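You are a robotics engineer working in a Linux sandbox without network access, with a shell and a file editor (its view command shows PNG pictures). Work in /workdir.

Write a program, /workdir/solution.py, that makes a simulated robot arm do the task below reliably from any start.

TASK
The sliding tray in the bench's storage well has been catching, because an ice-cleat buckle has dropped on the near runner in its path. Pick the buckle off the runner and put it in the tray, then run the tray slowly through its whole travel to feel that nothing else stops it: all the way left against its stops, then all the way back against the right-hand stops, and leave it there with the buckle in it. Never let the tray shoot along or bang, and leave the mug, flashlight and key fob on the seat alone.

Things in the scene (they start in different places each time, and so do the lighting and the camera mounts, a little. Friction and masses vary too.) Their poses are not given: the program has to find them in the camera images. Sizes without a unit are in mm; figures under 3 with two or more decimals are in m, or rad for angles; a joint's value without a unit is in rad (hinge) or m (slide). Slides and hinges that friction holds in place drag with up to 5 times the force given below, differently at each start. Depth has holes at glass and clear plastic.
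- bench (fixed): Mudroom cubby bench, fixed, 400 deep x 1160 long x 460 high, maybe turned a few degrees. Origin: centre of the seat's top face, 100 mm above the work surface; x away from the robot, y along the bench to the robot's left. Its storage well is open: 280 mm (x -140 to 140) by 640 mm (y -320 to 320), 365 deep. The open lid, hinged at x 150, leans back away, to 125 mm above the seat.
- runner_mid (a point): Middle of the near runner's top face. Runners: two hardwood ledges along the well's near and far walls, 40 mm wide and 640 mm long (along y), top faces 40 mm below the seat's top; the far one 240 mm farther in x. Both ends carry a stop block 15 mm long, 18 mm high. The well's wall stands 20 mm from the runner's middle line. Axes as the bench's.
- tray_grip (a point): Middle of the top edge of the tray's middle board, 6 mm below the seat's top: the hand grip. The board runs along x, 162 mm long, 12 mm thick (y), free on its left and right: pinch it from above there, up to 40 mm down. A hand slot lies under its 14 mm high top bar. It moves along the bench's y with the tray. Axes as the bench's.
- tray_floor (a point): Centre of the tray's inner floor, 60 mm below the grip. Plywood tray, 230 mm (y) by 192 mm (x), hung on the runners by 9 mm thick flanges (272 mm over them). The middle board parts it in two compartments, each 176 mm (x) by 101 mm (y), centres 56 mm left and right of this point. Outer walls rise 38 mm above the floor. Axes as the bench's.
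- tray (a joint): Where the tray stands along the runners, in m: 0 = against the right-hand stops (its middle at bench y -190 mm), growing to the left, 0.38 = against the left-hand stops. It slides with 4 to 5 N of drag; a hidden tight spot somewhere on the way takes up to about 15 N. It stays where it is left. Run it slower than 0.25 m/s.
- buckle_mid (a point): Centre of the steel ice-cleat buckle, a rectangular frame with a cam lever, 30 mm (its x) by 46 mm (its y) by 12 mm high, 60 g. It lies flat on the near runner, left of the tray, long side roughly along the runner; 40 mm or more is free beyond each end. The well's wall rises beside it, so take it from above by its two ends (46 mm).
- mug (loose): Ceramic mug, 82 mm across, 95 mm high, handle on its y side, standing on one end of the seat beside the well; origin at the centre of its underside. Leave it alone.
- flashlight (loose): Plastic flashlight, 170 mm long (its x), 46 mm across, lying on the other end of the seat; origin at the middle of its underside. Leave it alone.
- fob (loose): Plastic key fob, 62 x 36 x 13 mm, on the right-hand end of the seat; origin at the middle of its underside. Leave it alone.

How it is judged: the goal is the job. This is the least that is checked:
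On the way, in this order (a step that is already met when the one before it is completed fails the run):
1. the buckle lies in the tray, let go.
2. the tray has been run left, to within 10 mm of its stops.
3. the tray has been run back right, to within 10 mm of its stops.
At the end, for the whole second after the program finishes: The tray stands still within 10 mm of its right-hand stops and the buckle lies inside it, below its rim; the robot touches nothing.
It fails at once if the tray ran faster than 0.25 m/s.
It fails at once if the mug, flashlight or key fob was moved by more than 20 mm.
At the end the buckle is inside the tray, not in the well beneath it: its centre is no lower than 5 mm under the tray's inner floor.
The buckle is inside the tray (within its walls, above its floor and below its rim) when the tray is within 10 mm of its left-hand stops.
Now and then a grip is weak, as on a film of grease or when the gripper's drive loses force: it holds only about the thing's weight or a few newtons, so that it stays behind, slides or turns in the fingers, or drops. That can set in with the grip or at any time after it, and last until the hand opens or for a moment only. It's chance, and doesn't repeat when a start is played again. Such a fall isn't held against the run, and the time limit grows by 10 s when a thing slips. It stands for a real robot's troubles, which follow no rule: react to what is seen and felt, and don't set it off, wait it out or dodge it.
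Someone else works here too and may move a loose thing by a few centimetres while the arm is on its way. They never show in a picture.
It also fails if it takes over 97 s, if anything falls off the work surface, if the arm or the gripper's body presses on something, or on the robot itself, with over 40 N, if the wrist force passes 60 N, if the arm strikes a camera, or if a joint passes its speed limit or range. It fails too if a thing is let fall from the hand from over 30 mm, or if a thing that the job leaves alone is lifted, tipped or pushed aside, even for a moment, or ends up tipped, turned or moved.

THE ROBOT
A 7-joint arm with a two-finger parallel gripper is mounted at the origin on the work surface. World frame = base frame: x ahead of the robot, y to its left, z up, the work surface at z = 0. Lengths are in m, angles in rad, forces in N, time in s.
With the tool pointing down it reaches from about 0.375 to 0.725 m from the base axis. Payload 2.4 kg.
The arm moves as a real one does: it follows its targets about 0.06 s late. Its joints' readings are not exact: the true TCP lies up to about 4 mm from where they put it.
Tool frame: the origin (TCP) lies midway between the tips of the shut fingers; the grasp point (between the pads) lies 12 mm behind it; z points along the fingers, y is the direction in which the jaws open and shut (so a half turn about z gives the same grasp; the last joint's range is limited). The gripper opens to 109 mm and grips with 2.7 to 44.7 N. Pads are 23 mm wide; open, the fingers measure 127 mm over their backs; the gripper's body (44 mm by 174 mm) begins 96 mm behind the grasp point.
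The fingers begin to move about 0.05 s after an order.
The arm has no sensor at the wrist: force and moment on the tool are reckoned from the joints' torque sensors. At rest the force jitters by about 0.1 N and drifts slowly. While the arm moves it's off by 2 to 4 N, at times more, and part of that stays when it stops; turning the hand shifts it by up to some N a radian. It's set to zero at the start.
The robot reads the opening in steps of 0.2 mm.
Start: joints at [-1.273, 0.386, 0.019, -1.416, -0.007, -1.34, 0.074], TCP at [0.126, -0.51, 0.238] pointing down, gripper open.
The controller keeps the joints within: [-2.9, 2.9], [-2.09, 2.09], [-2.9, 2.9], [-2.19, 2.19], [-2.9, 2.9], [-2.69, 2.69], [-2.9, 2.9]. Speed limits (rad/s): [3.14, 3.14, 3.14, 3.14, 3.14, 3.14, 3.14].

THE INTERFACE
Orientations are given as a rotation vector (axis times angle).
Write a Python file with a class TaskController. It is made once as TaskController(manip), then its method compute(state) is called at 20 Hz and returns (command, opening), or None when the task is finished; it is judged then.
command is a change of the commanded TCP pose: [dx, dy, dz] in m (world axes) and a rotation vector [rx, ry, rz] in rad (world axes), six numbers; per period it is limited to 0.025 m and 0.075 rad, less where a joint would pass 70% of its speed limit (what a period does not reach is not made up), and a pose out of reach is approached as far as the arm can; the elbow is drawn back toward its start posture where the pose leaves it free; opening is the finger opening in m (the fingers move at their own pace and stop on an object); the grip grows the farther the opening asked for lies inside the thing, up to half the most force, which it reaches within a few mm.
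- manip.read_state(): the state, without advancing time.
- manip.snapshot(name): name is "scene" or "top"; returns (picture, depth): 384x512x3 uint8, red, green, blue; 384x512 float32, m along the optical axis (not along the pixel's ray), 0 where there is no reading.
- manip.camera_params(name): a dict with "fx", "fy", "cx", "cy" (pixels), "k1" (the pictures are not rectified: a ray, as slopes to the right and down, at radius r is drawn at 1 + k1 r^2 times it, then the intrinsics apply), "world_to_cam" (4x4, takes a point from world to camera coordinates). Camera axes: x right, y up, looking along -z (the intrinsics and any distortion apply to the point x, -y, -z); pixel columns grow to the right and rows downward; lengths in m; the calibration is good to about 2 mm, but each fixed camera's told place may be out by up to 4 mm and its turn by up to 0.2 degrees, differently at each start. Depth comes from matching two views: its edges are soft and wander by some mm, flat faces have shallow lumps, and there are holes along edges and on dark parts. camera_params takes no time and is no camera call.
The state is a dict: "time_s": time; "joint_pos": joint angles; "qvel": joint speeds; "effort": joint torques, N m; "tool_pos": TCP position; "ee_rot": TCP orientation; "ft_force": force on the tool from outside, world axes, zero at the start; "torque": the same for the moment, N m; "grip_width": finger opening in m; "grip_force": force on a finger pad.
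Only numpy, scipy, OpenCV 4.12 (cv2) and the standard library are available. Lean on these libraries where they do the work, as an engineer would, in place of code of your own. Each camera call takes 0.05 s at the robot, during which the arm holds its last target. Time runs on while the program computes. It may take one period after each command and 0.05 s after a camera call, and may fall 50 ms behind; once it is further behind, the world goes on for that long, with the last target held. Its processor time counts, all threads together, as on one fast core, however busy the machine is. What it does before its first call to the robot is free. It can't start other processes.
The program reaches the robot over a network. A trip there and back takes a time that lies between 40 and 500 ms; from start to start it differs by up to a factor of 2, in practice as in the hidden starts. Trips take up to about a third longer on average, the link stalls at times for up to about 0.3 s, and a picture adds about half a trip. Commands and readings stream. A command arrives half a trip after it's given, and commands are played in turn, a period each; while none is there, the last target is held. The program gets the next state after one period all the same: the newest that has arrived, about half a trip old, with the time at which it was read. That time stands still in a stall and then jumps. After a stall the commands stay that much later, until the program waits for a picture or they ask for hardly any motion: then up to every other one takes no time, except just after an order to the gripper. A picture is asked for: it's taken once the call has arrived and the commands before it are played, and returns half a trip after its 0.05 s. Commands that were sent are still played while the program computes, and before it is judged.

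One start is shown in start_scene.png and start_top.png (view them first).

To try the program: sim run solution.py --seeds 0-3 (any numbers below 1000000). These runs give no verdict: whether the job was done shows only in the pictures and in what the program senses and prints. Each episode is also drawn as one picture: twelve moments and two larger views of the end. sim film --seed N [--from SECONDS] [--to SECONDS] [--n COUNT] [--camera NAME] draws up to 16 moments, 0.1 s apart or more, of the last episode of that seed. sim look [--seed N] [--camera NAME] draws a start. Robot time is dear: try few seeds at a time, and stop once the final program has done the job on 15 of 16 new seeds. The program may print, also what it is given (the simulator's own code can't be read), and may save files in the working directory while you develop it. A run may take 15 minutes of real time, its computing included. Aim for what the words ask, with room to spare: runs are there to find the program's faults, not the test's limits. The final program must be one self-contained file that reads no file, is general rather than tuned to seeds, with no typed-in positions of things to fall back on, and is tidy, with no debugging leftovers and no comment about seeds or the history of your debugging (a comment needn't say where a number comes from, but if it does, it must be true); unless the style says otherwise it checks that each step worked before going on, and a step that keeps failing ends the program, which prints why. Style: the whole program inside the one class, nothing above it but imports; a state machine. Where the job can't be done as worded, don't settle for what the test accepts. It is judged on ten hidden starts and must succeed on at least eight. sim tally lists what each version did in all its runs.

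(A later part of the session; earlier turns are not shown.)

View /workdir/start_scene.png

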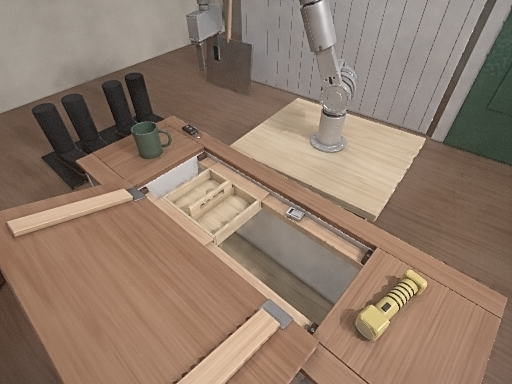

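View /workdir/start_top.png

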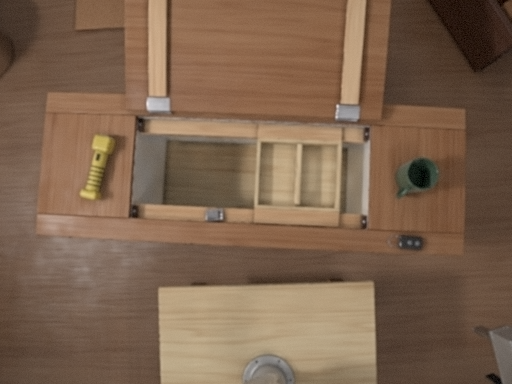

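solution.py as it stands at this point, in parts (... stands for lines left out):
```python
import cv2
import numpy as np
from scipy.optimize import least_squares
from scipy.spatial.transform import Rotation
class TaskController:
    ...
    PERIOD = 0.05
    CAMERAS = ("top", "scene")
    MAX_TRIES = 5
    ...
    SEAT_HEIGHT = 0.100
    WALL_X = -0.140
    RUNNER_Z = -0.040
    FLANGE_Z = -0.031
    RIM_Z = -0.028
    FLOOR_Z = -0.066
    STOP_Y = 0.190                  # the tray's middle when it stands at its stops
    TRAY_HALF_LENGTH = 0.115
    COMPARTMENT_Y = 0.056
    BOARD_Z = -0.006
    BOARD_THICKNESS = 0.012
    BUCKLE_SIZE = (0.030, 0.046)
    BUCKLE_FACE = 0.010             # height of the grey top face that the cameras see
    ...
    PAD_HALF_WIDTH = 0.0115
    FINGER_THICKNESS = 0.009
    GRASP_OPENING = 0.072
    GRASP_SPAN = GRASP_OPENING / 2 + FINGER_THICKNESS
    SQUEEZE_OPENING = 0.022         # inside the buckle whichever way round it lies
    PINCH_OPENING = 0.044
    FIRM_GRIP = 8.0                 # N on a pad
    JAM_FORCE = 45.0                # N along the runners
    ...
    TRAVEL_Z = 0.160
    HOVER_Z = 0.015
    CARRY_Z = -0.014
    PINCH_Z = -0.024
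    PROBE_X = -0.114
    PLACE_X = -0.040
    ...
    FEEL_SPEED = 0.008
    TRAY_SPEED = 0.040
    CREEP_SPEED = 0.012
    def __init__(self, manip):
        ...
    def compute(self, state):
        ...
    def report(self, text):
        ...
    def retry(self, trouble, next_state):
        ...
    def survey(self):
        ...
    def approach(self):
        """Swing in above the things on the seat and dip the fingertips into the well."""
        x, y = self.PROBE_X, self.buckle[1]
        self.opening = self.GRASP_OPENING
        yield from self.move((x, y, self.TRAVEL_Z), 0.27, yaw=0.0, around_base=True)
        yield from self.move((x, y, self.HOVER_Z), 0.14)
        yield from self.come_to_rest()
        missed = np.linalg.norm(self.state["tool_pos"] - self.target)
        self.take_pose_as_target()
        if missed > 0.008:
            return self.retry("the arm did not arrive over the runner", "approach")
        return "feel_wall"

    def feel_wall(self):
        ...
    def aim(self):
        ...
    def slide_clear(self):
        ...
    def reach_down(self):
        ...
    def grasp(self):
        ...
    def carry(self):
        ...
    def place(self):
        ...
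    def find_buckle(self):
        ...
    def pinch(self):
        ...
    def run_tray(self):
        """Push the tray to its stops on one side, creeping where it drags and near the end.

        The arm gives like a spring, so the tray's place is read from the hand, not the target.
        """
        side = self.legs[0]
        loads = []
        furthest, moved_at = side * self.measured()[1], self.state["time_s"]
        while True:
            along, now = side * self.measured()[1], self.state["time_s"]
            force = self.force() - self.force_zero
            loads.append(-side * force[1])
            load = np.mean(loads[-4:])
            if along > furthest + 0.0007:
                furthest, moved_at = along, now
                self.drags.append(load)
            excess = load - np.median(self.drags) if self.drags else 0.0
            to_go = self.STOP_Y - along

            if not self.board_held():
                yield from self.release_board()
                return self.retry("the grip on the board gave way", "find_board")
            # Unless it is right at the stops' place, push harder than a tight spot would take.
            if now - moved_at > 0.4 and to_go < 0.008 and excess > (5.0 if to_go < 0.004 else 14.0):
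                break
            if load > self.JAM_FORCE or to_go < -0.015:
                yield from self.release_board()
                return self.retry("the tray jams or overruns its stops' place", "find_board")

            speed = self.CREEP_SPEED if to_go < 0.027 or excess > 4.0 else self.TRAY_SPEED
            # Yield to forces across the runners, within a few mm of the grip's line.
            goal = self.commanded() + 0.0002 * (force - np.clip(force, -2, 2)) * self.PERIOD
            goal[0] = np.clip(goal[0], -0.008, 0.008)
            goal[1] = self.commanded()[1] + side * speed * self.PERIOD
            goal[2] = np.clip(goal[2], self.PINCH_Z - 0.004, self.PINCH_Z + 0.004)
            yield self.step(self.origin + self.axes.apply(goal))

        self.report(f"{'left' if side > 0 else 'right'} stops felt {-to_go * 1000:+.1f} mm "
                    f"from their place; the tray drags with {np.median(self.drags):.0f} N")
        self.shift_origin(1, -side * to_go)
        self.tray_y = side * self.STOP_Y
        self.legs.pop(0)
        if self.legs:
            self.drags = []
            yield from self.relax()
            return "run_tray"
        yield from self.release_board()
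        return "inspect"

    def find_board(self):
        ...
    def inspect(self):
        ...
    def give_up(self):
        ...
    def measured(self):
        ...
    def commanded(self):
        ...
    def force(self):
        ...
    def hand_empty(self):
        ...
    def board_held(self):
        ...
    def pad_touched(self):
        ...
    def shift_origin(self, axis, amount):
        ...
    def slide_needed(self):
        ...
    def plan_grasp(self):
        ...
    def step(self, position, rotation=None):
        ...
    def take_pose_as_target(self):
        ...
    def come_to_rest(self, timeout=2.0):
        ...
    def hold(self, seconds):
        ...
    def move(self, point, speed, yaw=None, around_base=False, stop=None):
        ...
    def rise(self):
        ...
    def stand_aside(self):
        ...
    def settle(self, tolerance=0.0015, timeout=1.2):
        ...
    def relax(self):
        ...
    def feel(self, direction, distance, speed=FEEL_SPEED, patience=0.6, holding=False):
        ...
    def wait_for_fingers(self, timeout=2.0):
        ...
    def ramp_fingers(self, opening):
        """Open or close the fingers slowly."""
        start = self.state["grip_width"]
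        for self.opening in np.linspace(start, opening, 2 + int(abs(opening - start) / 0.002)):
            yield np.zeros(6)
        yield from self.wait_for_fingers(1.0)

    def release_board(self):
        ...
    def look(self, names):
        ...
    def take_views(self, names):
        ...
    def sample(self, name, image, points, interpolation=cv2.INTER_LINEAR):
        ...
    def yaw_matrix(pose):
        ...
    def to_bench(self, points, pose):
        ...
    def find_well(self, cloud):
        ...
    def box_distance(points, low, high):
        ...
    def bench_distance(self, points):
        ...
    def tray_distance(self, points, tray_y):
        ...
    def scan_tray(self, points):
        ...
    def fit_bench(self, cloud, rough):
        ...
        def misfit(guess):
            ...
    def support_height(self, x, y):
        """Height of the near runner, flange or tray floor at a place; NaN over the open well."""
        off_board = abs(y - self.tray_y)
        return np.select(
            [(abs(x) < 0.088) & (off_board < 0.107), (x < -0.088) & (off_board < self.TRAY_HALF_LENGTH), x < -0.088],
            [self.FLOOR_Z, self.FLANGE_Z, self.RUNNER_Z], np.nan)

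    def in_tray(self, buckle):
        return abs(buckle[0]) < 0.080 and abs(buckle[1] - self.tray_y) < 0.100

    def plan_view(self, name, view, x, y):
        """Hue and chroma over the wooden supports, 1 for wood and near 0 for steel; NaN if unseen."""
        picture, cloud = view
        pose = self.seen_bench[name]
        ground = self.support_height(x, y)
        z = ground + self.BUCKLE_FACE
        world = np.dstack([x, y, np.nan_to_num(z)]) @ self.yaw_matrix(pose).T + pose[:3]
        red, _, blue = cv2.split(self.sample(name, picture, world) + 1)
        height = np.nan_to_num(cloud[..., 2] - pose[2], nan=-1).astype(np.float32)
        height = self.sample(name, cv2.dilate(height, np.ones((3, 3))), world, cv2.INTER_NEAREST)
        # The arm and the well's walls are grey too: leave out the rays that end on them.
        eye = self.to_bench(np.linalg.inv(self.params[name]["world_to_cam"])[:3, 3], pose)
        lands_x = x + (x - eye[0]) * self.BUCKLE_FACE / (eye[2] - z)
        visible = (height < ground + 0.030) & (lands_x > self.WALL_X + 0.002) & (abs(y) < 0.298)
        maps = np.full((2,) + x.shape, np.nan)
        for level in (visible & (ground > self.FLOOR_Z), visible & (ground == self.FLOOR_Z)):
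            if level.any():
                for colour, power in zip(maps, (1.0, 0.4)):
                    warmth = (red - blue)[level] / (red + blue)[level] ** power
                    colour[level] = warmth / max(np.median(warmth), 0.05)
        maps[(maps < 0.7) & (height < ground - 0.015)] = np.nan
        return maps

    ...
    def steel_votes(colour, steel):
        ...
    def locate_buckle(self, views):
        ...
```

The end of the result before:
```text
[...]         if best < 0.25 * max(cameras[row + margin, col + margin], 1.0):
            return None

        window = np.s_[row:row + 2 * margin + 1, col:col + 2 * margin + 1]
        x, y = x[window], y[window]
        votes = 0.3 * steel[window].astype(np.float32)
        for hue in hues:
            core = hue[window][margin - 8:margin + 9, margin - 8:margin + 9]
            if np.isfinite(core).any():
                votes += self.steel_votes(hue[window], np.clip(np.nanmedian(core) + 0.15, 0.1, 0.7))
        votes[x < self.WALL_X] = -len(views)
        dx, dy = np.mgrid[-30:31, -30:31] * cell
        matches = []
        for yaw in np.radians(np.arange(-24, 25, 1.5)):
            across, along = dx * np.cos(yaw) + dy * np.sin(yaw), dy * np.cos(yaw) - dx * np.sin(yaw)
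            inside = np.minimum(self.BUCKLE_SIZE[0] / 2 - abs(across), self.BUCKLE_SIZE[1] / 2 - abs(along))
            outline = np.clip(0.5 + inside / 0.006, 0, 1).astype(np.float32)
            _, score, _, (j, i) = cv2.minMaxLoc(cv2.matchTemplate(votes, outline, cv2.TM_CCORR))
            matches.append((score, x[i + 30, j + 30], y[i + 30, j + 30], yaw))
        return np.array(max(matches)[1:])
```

```bash
cd /workdir; cat > fk.py <<'E'
import glob,lg,numpy as np,itertools
from scipy.spatial.transform import Rotation as R
names=['logs/r15528988.pkl']+sorted(glob.glob('logs/r158*.pkl'))+['logs/r15959970.pkl','logs/r16046487.pkl','logs/r16310085.pkl','logs/r16628798.pkl']
L=lg.load(names[1])[::5]; q=np.array([r['st']['joint_pos'] for r in L]); p=np.array([r['st']['tool_pos'] for r in L])
def A(q,sg):
    Rm=R.identity(len(q)); out=[np.tile(np.eye(3),(len(q),1,1))]
    for i in range(7):
        Rm=Rm*R.from_rotvec(np.outer(q[:,i]*sg[i],[0,0,1] if i%2==0 else [0,1,0])); out.append(Rm.as_matrix())
    return np.concatenate(out,2)
res=[]
for s in itertools.product((1,-1),repeat=6):
    sg=(1,)+s; a=A(q,sg).reshape(-1,24); l=np.linalg.lstsq(a,p.ravel(),rcond=1e-7)[0]; res.append((np.std(a@l-p.ravel()),sg,l))
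e,sg,l=min(res,key=lambda r:r[0]); print('fk rms mm',e*1000,sg)
for n in names:
    T=lg.table(n); m=T['tag']=='run_tray'; v=(A(T['q']+T['qv']*1e-4,sg)-A(T['q'],sg))@l/1e-4*1000
    sp=abs(v[:,1])*m; h=m&(T['gw']<14)
    print(n,'inst',np.sort(sp*h)[-3:],'diff',np.sort(abs(lg.vel(T))*h)[-3:],'max grip w',T['gw'][m].max())
E
python3 fk.py
python3 - <<'E'
s=open('solution.py').read()
s=s.replace('"""Swing in above the things on the seat and dip the fingertips into the well."""','"""Swing in above the things on the seat and come down over the near runner."""')
s=s.replace("abs(buckle[0]) < 0.080","abs(buckle[0]) < 0.085")
s=s.replace('''        for self.opening in np.linspace(start, opening, 2 + int(abs(opening - start) / 0.002)):
''','''        for width in np.linspace(start, opening, 2 + int(abs(opening - start) / 0.002)):
            self.opening = float(width)
''')
s=s.replace('''        return np.select(
            [(abs(x) < 0.088) & (off_board < 0.107), (x < -0.088) & (off_board < self.TRAY_HALF_LENGTH), x < -0.088],
            [self.FLOOR_Z, self.FLANGE_Z, self.RUNNER_Z], np.nan)''','''        floor = (abs(x) < 0.088) & (off_board < 0.107)
        ledge = x < -0.088
        flange = ledge & (off_board < self.TRAY_HALF_LENGTH)
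        return np.select([floor, flange, ledge], [self.FLOOR_Z, self.FLANGE_Z, self.RUNNER_Z], np.nan)''')
s=s.replace('''        loads = []
''','''        loads, top_speed = [], 0.0
''').replace('''                furthest, moved_at = along, now
''','''                top_speed = max(top_speed, (along - furthest) / max(now - moved_at, self.PERIOD))
                furthest, moved_at = along, now
''').replace('''f"from their place; the tray drags with {np.median(self.drags):.0f} N")''','''f"from their place; drag {load - excess:.0f} N, top speed {top_speed:.2f} m/s")''')
s=s.replace("        maps[(maps < 0.7)","        # Grey far below a support is the inside of the well.\n        maps[(maps < 0.7)")
open('solution.py','w').write(s)
E
sed -n 288,420p solution.py; awk 'length>120' solution.py
```

```text
fk rms mm 1.684638002652179e-13 (1, 1, 1, -1, 1, -1, -1)
logs/r15528988.pkl inst [111.2 133.8 141.8] diff [118.5 123.6 138.9] max grip w 12.474
logs/r15808950.pkl inst [72.3 81.4 83.2] diff [69.0 71.0 84.7] max grip w 42.966
logs/r15809007.pkl inst [83.2 88.4 89.5] diff [75.3 84.0 92.0] max grip w 42.735
logs/r15809022.pkl inst [72.0 95.2 97.6] diff [78.6 81.5 87.1] max grip w 42.272999999999996
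logs/r15809027.pkl inst [92.8 93.0 99.2] diff [ 76.5  88.6 106.6] max grip w 42.042
logs/r15959970.pkl inst [ 97.9 104.2 117.8] diff [ 90.7 108.8 109.2] max grip w 50.126999999999995
logs/r16046487.pkl inst [70.8 72.1 78.5] diff [60.2 80.3 85.6] max grip w 50.126999999999995
logs/r16310085.pkl inst [ 78.3  98.9 100.9] diff [ 79.8  95.0 100.4] max grip w 42.042
logs/r16628798.pkl inst [ 71.6  95.0 101.4] diff [78.4 86.2 89.6] max grip w 41.349000000000004
            yield from self.relax()
            return self.retry("a finger came down on the board", "find_board")
        if not self.drags:
            self.force_zero = self.force()
        yield from self.ramp_fingers(0.002)
        yield from self.come_to_rest()
        if not self.board_held():
            yield from self.release_board()
            return self.retry("no firm grip on the board", "find_board")
        error = self.measured()[1] - self.tray_y
        self.shift_origin(1, error)
        self.report(f"board felt {error * 1000:+.1f} mm from where it was seen")
        return "run_tray"

    def run_tray(self):
        """Push the tray to its stops on one side, creeping where it drags and near the end.

        The arm gives like a spring, so the tray's place is read from the hand, not the target.
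        """
        side = self.legs[0]
        loads, top_speed = [], 0.0
        furthest, moved_at = side * self.measured()[1], self.state["time_s"]
        while True:
            along, now = side * self.measured()[1], self.state["time_s"]
            force = self.force() - self.force_zero
            loads.append(-side * force[1])
            load = np.mean(loads[-4:])
            if along > furthest + 0.0007:
                top_speed = max(top_speed, (along - furthest) / max(now - moved_at, self.PERIOD))
                furthest, moved_at = along, now
                self.drags.append(load)
            excess = load - np.median(self.drags) if self.drags else 0.0
            to_go = self.STOP_Y - along

            if not self.board_held():
                yield from self.release_board()
                return self.retry("the grip on the board gave way", "find_board")
            # Unless it is right at the stops' place, push harder than a tight spot would take.
            if now - moved_at > 0.4 and to_go < 0.008 and excess > (5.0 if to_go < 0.004 else 14.0):
                break
            if load > self.JAM_FORCE or to_go < -0.015:
                yield from self.release_board()
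                return self.retry("the tray jams or overruns its stops' place", "find_board")

            speed = self.CREEP_SPEED if to_go < 0.027 or excess > 4.0 else self.TRAY_SPEED
            # Yield to forces across the runners, within a few mm of the grip's line.
            goal = self.commanded() + 0.0002 * (force - np.clip(force, -2, 2)) * self.PERIOD
            goal[0] = np.clip(goal[0], -0.008, 0.008)
            goal[1] = self.commanded()[1] + side * speed * self.PERIOD
            goal[2] = np.clip(goal[2], self.PINCH_Z - 0.004, self.PINCH_Z + 0.004)
            yield self.step(self.origin + self.axes.apply(goal))

        self.report(f"{'left' if side > 0 else 'right'} stops felt {-to_go * 1000:+.1f} mm "
                    f"from their place; drag {load - excess:.0f} N, top speed {top_speed:.2f} m/s")
        self.shift_origin(1, -side * to_go)
        self.tray_y = side * self.STOP_Y
        self.legs.pop(0)
        if self.legs:
            self.drags = []
            yield from self.relax()
            return "run_tray"
        yield from self.release_board()
        return "inspect"

    def find_board(self):
        """Rise and see where the tray stands, to take hold of it again."""
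        yield from self.rise()
        self.look(self.CAMERAS)
        return "pinch"

    def inspect(self):
        """Stand aside and see that the tray is at its right stops with the buckle in it."""
        yield from self.stand_aside()
        seen = self.look(self.CAMERAS)
        if seen is None or not self.in_tray(seen):
            return self.retry("the buckle is not seen in the tray", "inspect")
        gap = self.tray_y + self.STOP_Y
        if gap > 0.006:
            self.legs = [-1]
            return self.retry("the tray is short of its right stops", "pinch")
        self.report(f"done: the buckle is in the tray, seen {gap * 1000:.1f} mm from its right stops")
        return None

    def give_up(self):
        """Take any load off the hand and stop."""
        if self.target is not None:
            yield from self.relax()
        return None

    # ------------------------------------------------------------------ readings

    def measured(self):
        return self.axes.inv().apply(self.state["tool_pos"] - self.origin)

    def commanded(self):
        return self.axes.inv().apply(self.target - self.origin)

    def force(self):
        return self.axes.inv().apply(self.state["ft_force"])

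    def hand_empty(self):
        return self.state["grip_width"] < self.SQUEEZE_OPENING + 0.004

    def board_held(self):
        return (abs(self.state["grip_width"] - self.BOARD_THICKNESS) < 0.004
                and self.state["grip_force"] > self.FIRM_GRIP)

    def pad_touched(self):
        return self.state["grip_force"] > 1.0

    def shift_origin(self, axis, amount):
        self.origin = self.origin + self.axes.apply(np.eye(3)[axis] * amount)

    def slide_needed(self):
        """How far the buckle must go along the runner to free its ends from flange and stop."""
        y = self.buckle[1]
        flange_end = self.tray_y + self.TRAY_HALF_LENGTH
        if y < flange_end - 0.006:
            return 0.0
        span = self.GRASP_SPAN + 0.003
        return np.clip(y, flange_end + span, self.STOP_Y + self.TRAY_HALF_LENGTH - span) - y

    def plan_grasp(self):
        """The hand's x, y and yaw over the buckle, shifted so the open fingers clear the wall."""
        x, y, yaw = self.buckle
        reach = self.PAD_HALF_WIDTH * np.cos(yaw) + self.GRASP_SPAN * abs(np.sin(yaw))
        aside = max(0.0, self.WALL_X + reach + 0.004 - x)
        return x + aside, y + aside * np.tan(yaw), yaw

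    # ------------------------------------------------------------------ motions

    def step(self, position, rotation=None):
        """The command that brings the target to this world pose."""
```

```bash
cd /workdir; sim run solution.py --seeds 100-103
```

```text
seed 100: ran (63.08 s, 0.44 s of it while the program computed)
  peaks (forces smoothed over 0.04 s; joint_speed as a share of its limit): {'wrist_N': 22.76, 'joint_speed': 0.21}
  printed:
      0.5 s  tray at y -0.104, buckle at [-0.119  0.208 -0.105]
     10.3 s  wall felt -2.8 mm from where it was seen
     14.1 s  runner felt -0.9 mm from its nominal height
     15.1 s  buckle gripped at 45.7 mm
     25.3 s  the buckle lies in the tray
     30.5 s  board felt +5.5 mm from where it was seen
     42.2 s  left stops felt -2.0 mm from their place; drag 12 N, top speed 0.11 m/s
     56.9 s  right stops felt -1.2 mm from their place; drag 13 N, top speed 0.10 m/s
     61.6 s  done: the buckle is in the tray, seen -1.0 mm from its right stops
seed 101: ran (63.02 s, 0.4 s of it while the program computed)
  peaks (forces smoothed over 0.04 s; joint_speed as a share of its limit): {'wrist_N': 22.93, 'joint_speed': 0.22}
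  printed:
      0.6 s  tray at y -0.151, buckle at [-0.117  0.136 -0.105]
      9.9 s  wall felt -3.3 mm from where it was seen
     13.9 s  runner felt -0.9 mm from its nominal height
     15.0 s  buckle gripped at 45.7 mm
     25.2 s  the buckle lies in the tray
     29.6 s  board felt +1.7 mm from where it was seen
     42.1 s  left stops felt -2.1 mm from their place; drag 11 N, top speed 0.11 m/s
     56.5 s  right stops felt -1.2 mm from their place; drag 13 N, top speed 0.09 m/s
     61.5 s  done: the buckle is in the tray, seen -1.0 mm from its right stops
seed 102: ran (60.81 s, 0.37 s of it while the program computed)
  peaks (forces smoothed over 0.04 s; joint_speed as a share of its limit): {'wrist_N': 17.61, 'joint_speed': 0.22}
  printed:
      0.6 s  tray at y -0.123, buckle at [-0.117  0.162 -0.079]
      9.9 s  wall felt -2.6 mm from where it was seen
     13.7 s  runner felt -0.9 mm from its nominal height
     14.8 s  buckle gripped at 46.0 mm
     24.9 s  the buckle lies in the tray
     30.1 s  board felt +1.2 mm from where it was seen
     41.3 s  left stops felt -1.7 mm from their place; drag 5 N, top speed 0.08 m/s
     54.8 s  right stops felt -0.9 mm from their place; drag 6 N, top speed 0.09 m/s
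     59.3 s  done: the buckle is in the tray, seen -2.0 mm from its right stops
seed 103: ran (60.75 s, 0.49 s of it while the program computed)
  peaks (forces smoothed over 0.04 s; joint_speed as a share of its limit): {'wrist_N': 24.6, 'joint_speed': 0.21}
  printed:
      0.8 s  tray at y -0.112, buckle at [-0.12   0.172 -0.105]
     10.3 s  wall felt -3.7 mm from where it was seen
     14.4 s  runner felt -0.9 mm from its nominal height
     15.5 s  buckle gripped at 46.7 mm
     26.0 s  the buckle lies in the tray
     30.5 s  board felt -1.0 mm from where it was seen
     39.8 s  left stops felt -3.4 mm from their place; drag 11 N, top speed 0.11 m/s
     53.9 s  right stops felt -1.2 mm from their place; drag 13 N, top speed 0.10 m/s
     59.2 s  done: the buckle is in the tray, seen -1.0 mm from its right stops
seed 100 drawn, picture: /workdir/pics/film_25_100.png
seed 101 drawn, picture: /workdir/pics/film_25_101.png
seed 102 drawn, picture: /workdir/pics/film_25_102.png
seed 103 drawn, picture: /workdir/pics/film_25_103.png
4 run
```

View /workdir/pics/film_25_100.png

```bash
cd /workdir; sim run solution.py --seeds 104-109
```

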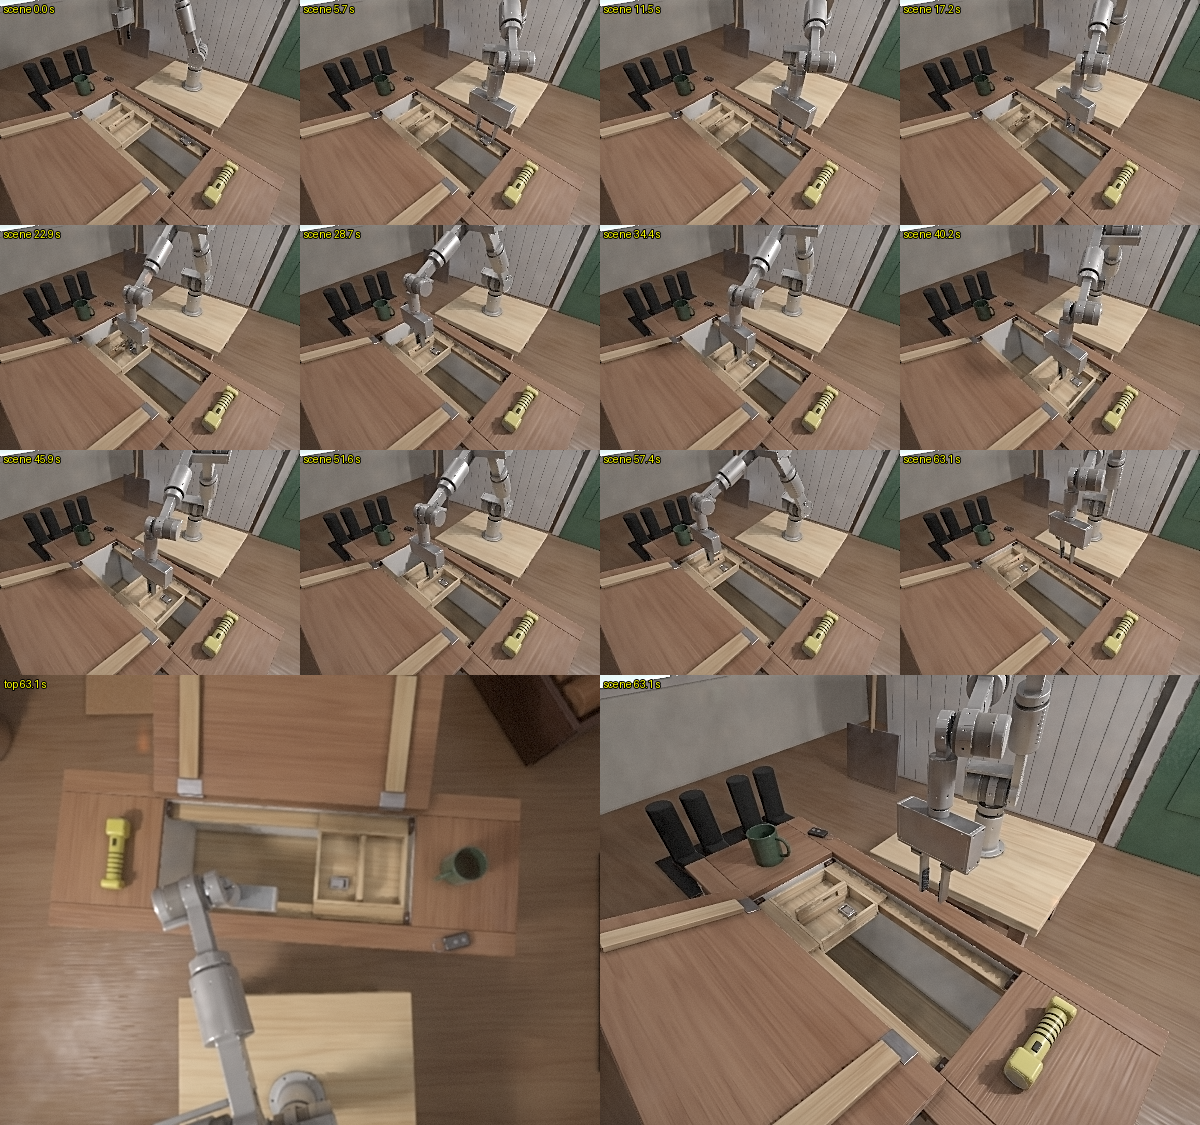

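```text
seed 104: ran (63.71 s, 0.53 s of it while the program computed)
  peaks (forces smoothed over 0.04 s; joint_speed as a share of its limit): {'wrist_N': 23.19, 'joint_speed': 0.22}
  printed:
      0.7 s  tray at y -0.145, buckle at [-0.119  0.142  0.131]
     10.2 s  wall felt -1.6 mm from where it was seen
     14.3 s  runner felt -0.9 mm from its nominal height
     15.4 s  buckle gripped at 45.7 mm
     25.8 s  the buckle lies in the tray
     30.2 s  board felt +1.6 mm from where it was seen
     42.5 s  left stops felt -3.2 mm from their place; drag 13 N, top speed 0.11 m/s
     57.0 s  right stops felt -1.2 mm from their place; drag 13 N, top speed 0.10 m/s
     62.2 s  done: the buckle is in the tray, seen -1.0 mm from its right stops
seed 105: ran (62.9 s, 0.43 s of it while the program computed)
  peaks (forces smoothed over 0.04 s; joint_speed as a share of its limit): {'wrist_N': 17.82, 'joint_speed': 0.22}
  printed:
      0.7 s  tray at y -0.144, buckle at [-0.118  0.16   0.   ]
     10.5 s  wall felt -3.8 mm from where it was seen
     14.3 s  runner felt -0.9 mm from its nominal height
     15.4 s  buckle gripped at 46.9 mm
     25.9 s  the buckle lies in the tray
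     30.3 s  board felt +1.0 mm from where it was seen
     42.4 s  left stops felt -1.7 mm from their place; drag 6 N, top speed 0.08 m/s
     56.5 s  right stops felt -1.1 mm from their place; drag 8 N, top speed 0.08 m/s
     61.4 s  done: the buckle is in the tray, seen -1.0 mm from its right stops
seed 106: ran (60.12 s, 0.38 s of it while the program computed)
  peaks (forces smoothed over 0.04 s; joint_speed as a share of its limit): {'wrist_N': 25.44, 'joint_speed': 0.21}
  printed:
      0.8 s  tray at y -0.104, buckle at [-0.121  0.115 -0.131]
      9.7 s  wall felt -2.0 mm from where it was seen
     13.8 s  runner felt -0.9 mm from its nominal height
     15.0 s  buckle gripped at 46.0 mm
     24.8 s  the buckle lies in the tray
     29.3 s  board felt +5.2 mm from where it was seen
     38.8 s  left stops felt -1.4 mm from their place; drag 12 N, top speed 0.12 m/s
     53.3 s  right stops felt -1.2 mm from their place; drag 13 N, top speed 0.10 m/s
     58.6 s  done: the buckle is in the tray, seen -0.5 mm from its right stops
seed 107: ran (63.09 s, 0.49 s of it while the program computed)
  peaks (forces smoothed over 0.04 s; joint_speed as a share of its limit): {'wrist_N': 24.89, 'joint_speed': 0.23}
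  printed:
      0.6 s  tray at y -0.137, buckle at [-0.117  0.218  0.105]
     10.2 s  wall felt -2.6 mm from where it was seen
     14.0 s  runner felt -0.9 mm from its nominal height
     15.1 s  buckle gripped at 46.0 mm
     26.0 s  the buckle lies in the tray
     31.1 s  board felt +4.9 mm from where it was seen
     42.2 s  left stops felt -0.9 mm from their place; drag 12 N, top speed 0.12 m/s
     56.8 s  right stops felt -1.3 mm from their place; drag 13 N, top speed 0.10 m/s
     61.6 s  done: the buckle is in the tray, seen 0.0 mm from its right stops
seed 108: ran (63.48 s, 0.33 s of it while the program computed)
  peaks (forces smoothed over 0.04 s; joint_speed as a share of its limit): {'wrist_N': 19.91, 'joint_speed': 0.22}
  printed:
      0.6 s  tray at y -0.154, buckle at [-0.12   0.205  0.052]
     10.0 s  wall felt -0.7 mm from where it was seen
     13.6 s  runner felt -0.9 mm from its nominal height
     14.7 s  buckle gripped at 45.7 mm
     25.7 s  the buckle lies in the tray
     30.9 s  board felt +4.8 mm from where it was seen
     42.8 s  left stops felt -1.8 mm from their place; drag 8 N, top speed 0.11 m/s
     57.2 s  right stops felt -1.2 mm from their place; drag 10 N, top speed 0.09 m/s
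     62.0 s  done: the buckle is in the tray, seen -1.0 mm from its right stops
seed 109: ran (61.74 s, 0.47 s of it while the program computed)
  peaks (forces smoothed over 0.04 s; joint_speed as a share of its limit): {'wrist_N': 18.92, 'joint_speed': 0.23}
  printed:
      0.6 s  tray at y -0.129, buckle at [-0.12   0.153  0.157]
     10.1 s  wall felt -1.5 mm from where it was seen
     14.1 s  runner felt -0.9 mm from its nominal height
     15.1 s  buckle gripped at 45.7 mm
     24.7 s  the buckle lies in the tray
     29.8 s  board felt +2.6 mm from where it was seen
     41.3 s  left stops felt -1.9 mm from their place; drag 8 N, top speed 0.13 m/s
     55.5 s  right stops felt -1.2 mm from their place; drag 7 N, top speed 0.08 m/s
     60.3 s  done: the buckle is in the tray, seen -0.5 mm from its right stops
seed 104 drawn, picture: /workdir/pics/film_31_104.png
seed 105 drawn, picture: /workdir/pics/film_31_105.png
seed 106 drawn, picture: /workdir/pics/film_31_106.png
seed 107 drawn, picture: /workdir/pics/film_31_107.png
seed 108 drawn, picture: /workdir/pics/film_31_108.png
seed 109 drawn, picture: /workdir/pics/film_31_109.png
6 run
```

```bash
cd /workdir; sim run solution.py --seeds 110-115; sim tally
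```

```text
seed 110: ran (64.36 s, 0.36 s of it while the program computed)
  peaks (forces smoothed over 0.04 s; joint_speed as a share of its limit): {'wrist_N': 18.89, 'joint_speed': 0.22}
  printed:
      0.8 s  tray at y -0.155, buckle at [-0.122  0.18   0.   ]
     10.3 s  wall felt -1.0 mm from where it was seen
     14.2 s  runner felt -0.9 mm from its nominal height
     15.3 s  buckle gripped at 45.7 mm
     26.5 s  the buckle lies in the tray
     30.9 s  board felt +3.2 mm from where it was seen
     43.4 s  left stops felt -1.8 mm from their place; drag 9 N, top speed 0.11 m/s
     57.8 s  right stops felt -1.2 mm from their place; drag 9 N, top speed 0.11 m/s
     62.8 s  done: the buckle is in the tray, seen -1.0 mm from its right stops
seed 111: ran (61.66 s, 0.3 s of it while the program computed)
  peaks (forces smoothed over 0.04 s; joint_speed as a share of its limit): {'wrist_N': 26.18, 'joint_speed': 0.22}
  printed:
      0.7 s  tray at y -0.117, buckle at [-0.118  0.216 -0.105]
     10.2 s  wall felt -1.3 mm from where it was seen
     14.2 s  runner felt -0.9 mm from its nominal height
     15.3 s  buckle gripped at 45.7 mm
     26.3 s  the buckle lies in the tray
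     30.8 s  board felt +4.9 mm from where it was seen
     40.7 s  left stops felt -1.2 mm from their place; drag 13 N, top speed 0.11 m/s
     55.1 s  right stops felt -1.3 mm from their place; drag 12 N, top speed 0.08 m/s
     60.2 s  done: the buckle is in the tray, seen -0.5 mm from its right stops
seed 112: ran (63.98 s, 0.6 s of it while the program computed)
  peaks (forces smoothed over 0.04 s; joint_speed as a share of its limit): {'wrist_N': 20.58, 'joint_speed': 0.22}
  printed:
      0.7 s  tray at y -0.165, buckle at [-0.117  0.123  0.   ]
     10.4 s  wall felt -3.0 mm from where it was seen
     14.3 s  runner felt -0.9 mm from its nominal height
     15.4 s  buckle gripped at 46.7 mm
     25.9 s  the buckle lies in the tray
     30.4 s  board felt +1.2 mm from where it was seen
     43.2 s  left stops felt -1.4 mm from their place; drag 9 N, top speed 0.11 m/s
     57.4 s  right stops felt -1.2 mm from their place; drag 10 N, top speed 0.10 m/s
     62.5 s  done: the buckle is in the tray, seen -1.0 mm from its right stops
seed 113: ran (62.21 s, 0.38 s of it while the program computed)
  peaks (forces smoothed over 0.04 s; joint_speed as a share of its limit): {'wrist_N': 22.6, 'joint_speed': 0.21}
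  printed:
      0.6 s  tray at y -0.138, buckle at [-0.119  0.112  0.052]
      9.5 s  wall felt -2.4 mm from where it was seen
     13.2 s  runner felt -1.0 mm from its nominal height
     14.2 s  buckle gripped at 46.0 mm
     24.3 s  the buckle lies in the tray
     29.4 s  board felt +2.2 mm from where it was seen
     42.1 s  left stops felt -1.8 mm from their place; drag 13 N, top speed 0.10 m/s
     55.9 s  right stops felt -1.4 mm from their place; drag 12 N, top speed 0.13 m/s
     60.7 s  done: the buckle is in the tray, seen -0.5 mm from its right stops
seed 114: ran (62.99 s, 0.47 s of it while the program computed)
  peaks (forces smoothed over 0.04 s; joint_speed as a share of its limit): {'wrist_N': 23.27, 'joint_speed': 0.22}
  printed:
      0.7 s  tray at y -0.128, buckle at [-0.12   0.156 -0.183]
      9.8 s  wall felt -1.6 mm from where it was seen
     14.1 s  runner felt -0.9 mm from its nominal height
     15.2 s  buckle gripped at 45.7 mm
     25.6 s  the buckle lies in the tray
     30.1 s  board felt +2.4 mm from where it was seen
     41.9 s  left stops felt -1.6 mm from their place; drag 12 N, top speed 0.08 m/s
     56.4 s  right stops felt -1.3 mm from their place; drag 13 N, top speed 0.08 m/s
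     61.5 s  done: the buckle is in the tray, seen -1.0 mm from its right stops
seed 115: ran (64.88 s, 0.55 s of it while the program computed)
  peaks (forces smoothed over 0.04 s; joint_speed as a share of its limit): {'wrist_N': 23.66, 'joint_speed': 0.22}
  printed:
      0.7 s  tray at y -0.170, buckle at [-0.118  0.143  0.   ]
      9.8 s  wall felt -0.5 mm from where it was seen
     13.7 s  runner felt -1.0 mm from its nominal height
     14.8 s  buckle gripped at 45.7 mm
     25.3 s  the buckle lies in the tray
     30.5 s  board felt +4.3 mm from where it was seen
     43.9 s  left stops felt -1.2 mm from their place; drag 13 N, top speed 0.08 m/s
     58.4 s  right stops felt -1.3 mm from their place; drag 12 N, top speed 0.10 m/s
     63.4 s  done: the buckle is in the tray, seen 0.0 mm from its right stops
seed 110 drawn, picture: /workdir/pics/film_37_110.png
seed 111 drawn, picture: /workdir/pics/film_37_111.png
seed 112 drawn, picture: /workdir/pics/film_37_112.png
seed 113 drawn, picture: /workdir/pics/film_37_113.png
seed 114 drawn, picture: /workdir/pics/film_37_114.png
seed 115 drawn, picture: /workdir/pics/film_37_115.png
6 run
versions 1-1: 6 runs
version 2, exp1.py: 1 runs, on seeds 0; peak wrist force 15 N, highest fall 0 mm, largest shift of a thing to be left alone 0 mm
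version 3, dev.py: 2 runs, on seeds 0-1; peak wrist force 62 N, highest fall 0 mm, largest shift of a thing to be left alone 0 mm
version 4, dev.py: 1 runs, on seeds 0; peak wrist force 26 N, highest fall 0 mm, largest shift of a thing to be left alone 0 mm
version 5, dev.py: 4 runs, on seeds 1-4; peak wrist force 24 N, highest fall 0 mm, largest shift of a thing to be left alone 0 mm
version 6, i1.py: 1 runs, on seeds 0; peak wrist force 23 N, highest fall 9 mm, largest shift of a thing to be left alone 0 mm
version 7, i2.py: 1 runs, on seeds 1; peak wrist force 20 N, highest fall 6 mm, largest shift of a thing to be left alone 0 mm
version 8, i3.py: 1 runs, on seeds 2; peak wrist force 13 N, highest fall 7 mm, largest shift of a thing to be left alone 0 mm
version 9, i3.py: 1 runs, on seeds 2; peak wrist force 22 N, highest fall 7 mm, largest shift of a thing to be left alone 0 mm
version 10, i4.py: 1 runs, on seeds 3; peak wrist force 13 N, highest fall 3 mm, largest shift of a thing to be left alone 0 mm
version 11, i4.py: 1 runs, on seeds 3; peak wrist force 13 N, highest fall 6 mm, largest shift of a thing to be left alone 0 mm
version 12, i4.py: 1 runs, on seeds 3; peak wrist force 18 N, highest fall 6 mm, largest shift of a thing to be left alone 0 mm
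version 13, solution.py as it stands: 16 runs, on seeds 100-115; peak wrist force 26 N, highest fall 0 mm, largest shift of a thing to be left alone 0 mm
```

```bash
cd /workdir; python3 - <<'E'
import cv2,glob,numpy as np,lg
fs=sorted(glob.glob('pics/film_*_1[01][0-9].png'),key=lambda f:f[-7:]); print(len(fs))
t=[cv2.putText(cv2.imread(f)[740:990,40:560].copy(),f[-7:-4],(4,20),0,.7,(0,255,255),2) for f in fs]
cv2.imwrite('v.png',cv2.resize(np.vstack([np.hstack(t[i:i+4]) for i in range(0,16,4)]),None,fx=.9,fy=.9,interpolation=cv2.INTER_AREA))
from solution import TaskController as T
from scipy.spatial.transform import Rotation as R
r=[r for r in lg.load('logs/r15809007.pkl') if 'pics' in r][1]
class M:
    def snapshot(s,n): return dict(r['pics'])[n]
    def read_state(s): return r['st']
c=T(M()); c.params=r['params']; c.seen_bench=r['seen']; c.tray_y=r['tray_y']; c.origin=r['origin']; c.axes=R.from_rotvec([0,0,r['yaw']]); c.state=r['st']; c.take_pose_as_target()
c.buckle=np.array([-.12,.145,.1]); c.steps=c.aim()
while c.steps.__name__=='aim': c.compute(r['st'])
print(c.steps.__name__,c.buckle*1000,c.commanded()*1000)
E
head -8 solution.py; grep -n -i "seed\|debug\|open(" solution.py; wc -l solution.py
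```

View /workdir/v.png

```text
16
 10.5 s  the buckle has moved to [-0.1  0.1  0.0]
reach_down [-118.0  113.0    0.0] [-118.0  113.0   14.6]
import cv2
import numpy as np
from scipy.optimize import least_squares
from scipy.spatial.transform import Rotation


class TaskController:
    """Puts the buckle in the tray, then runs the tray to its left stops and back to its right ones.
718 solution.py
```

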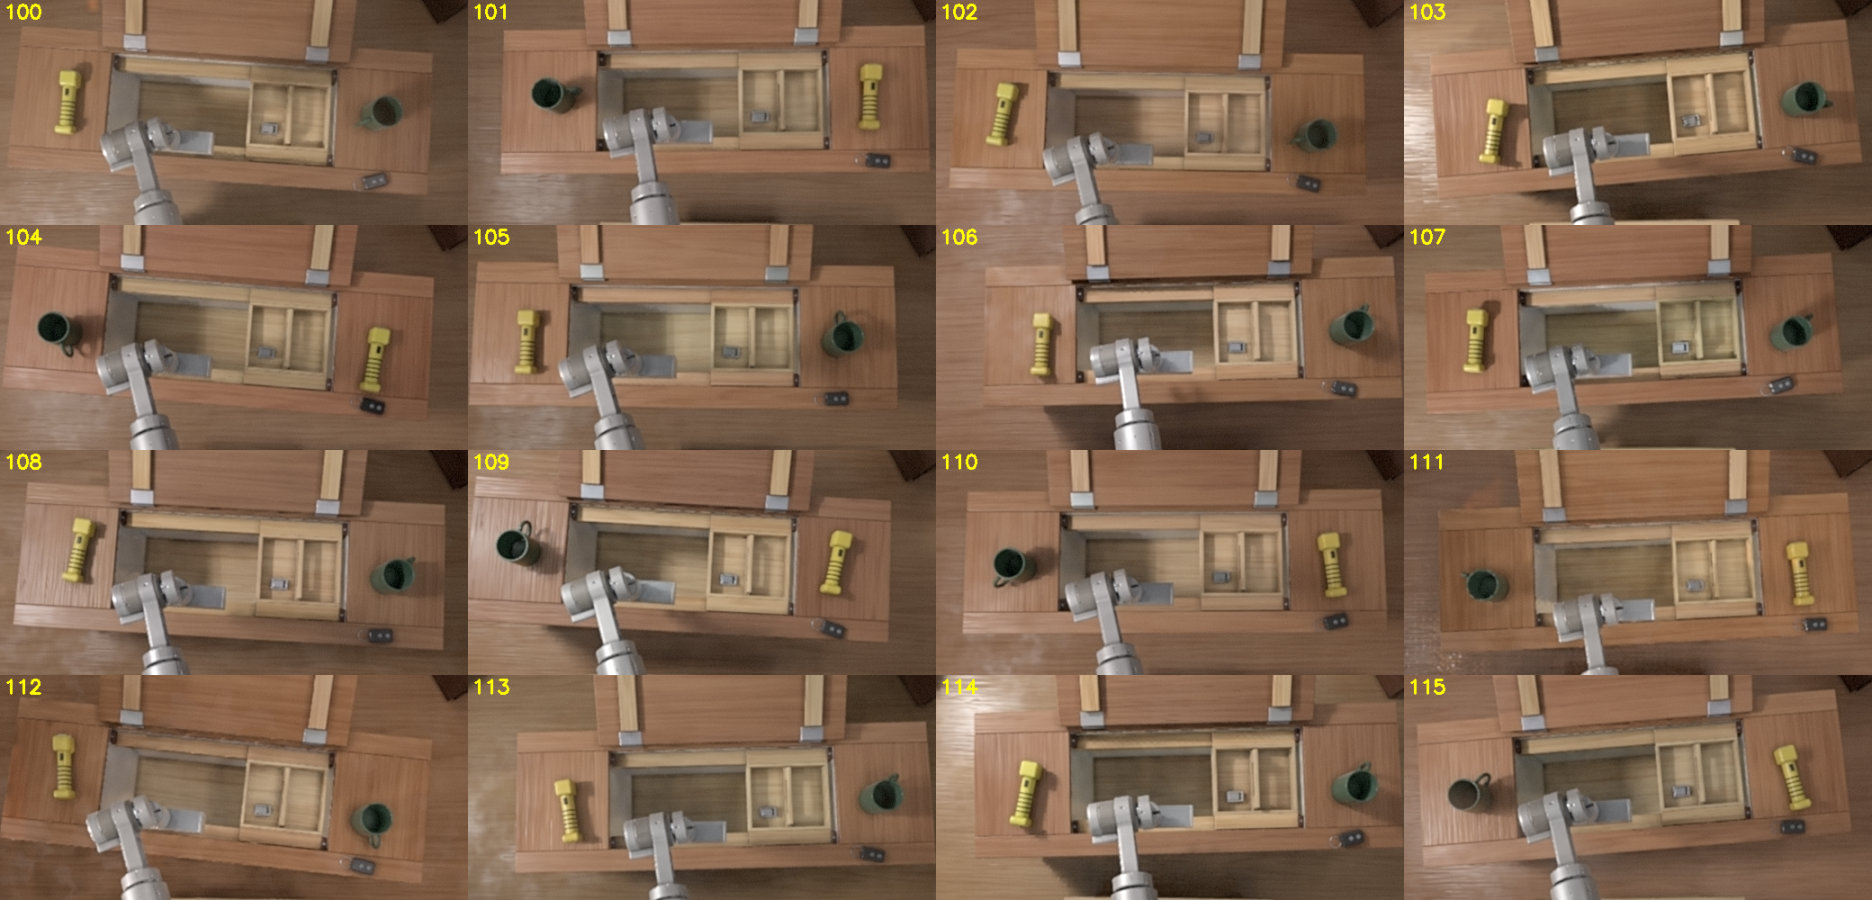

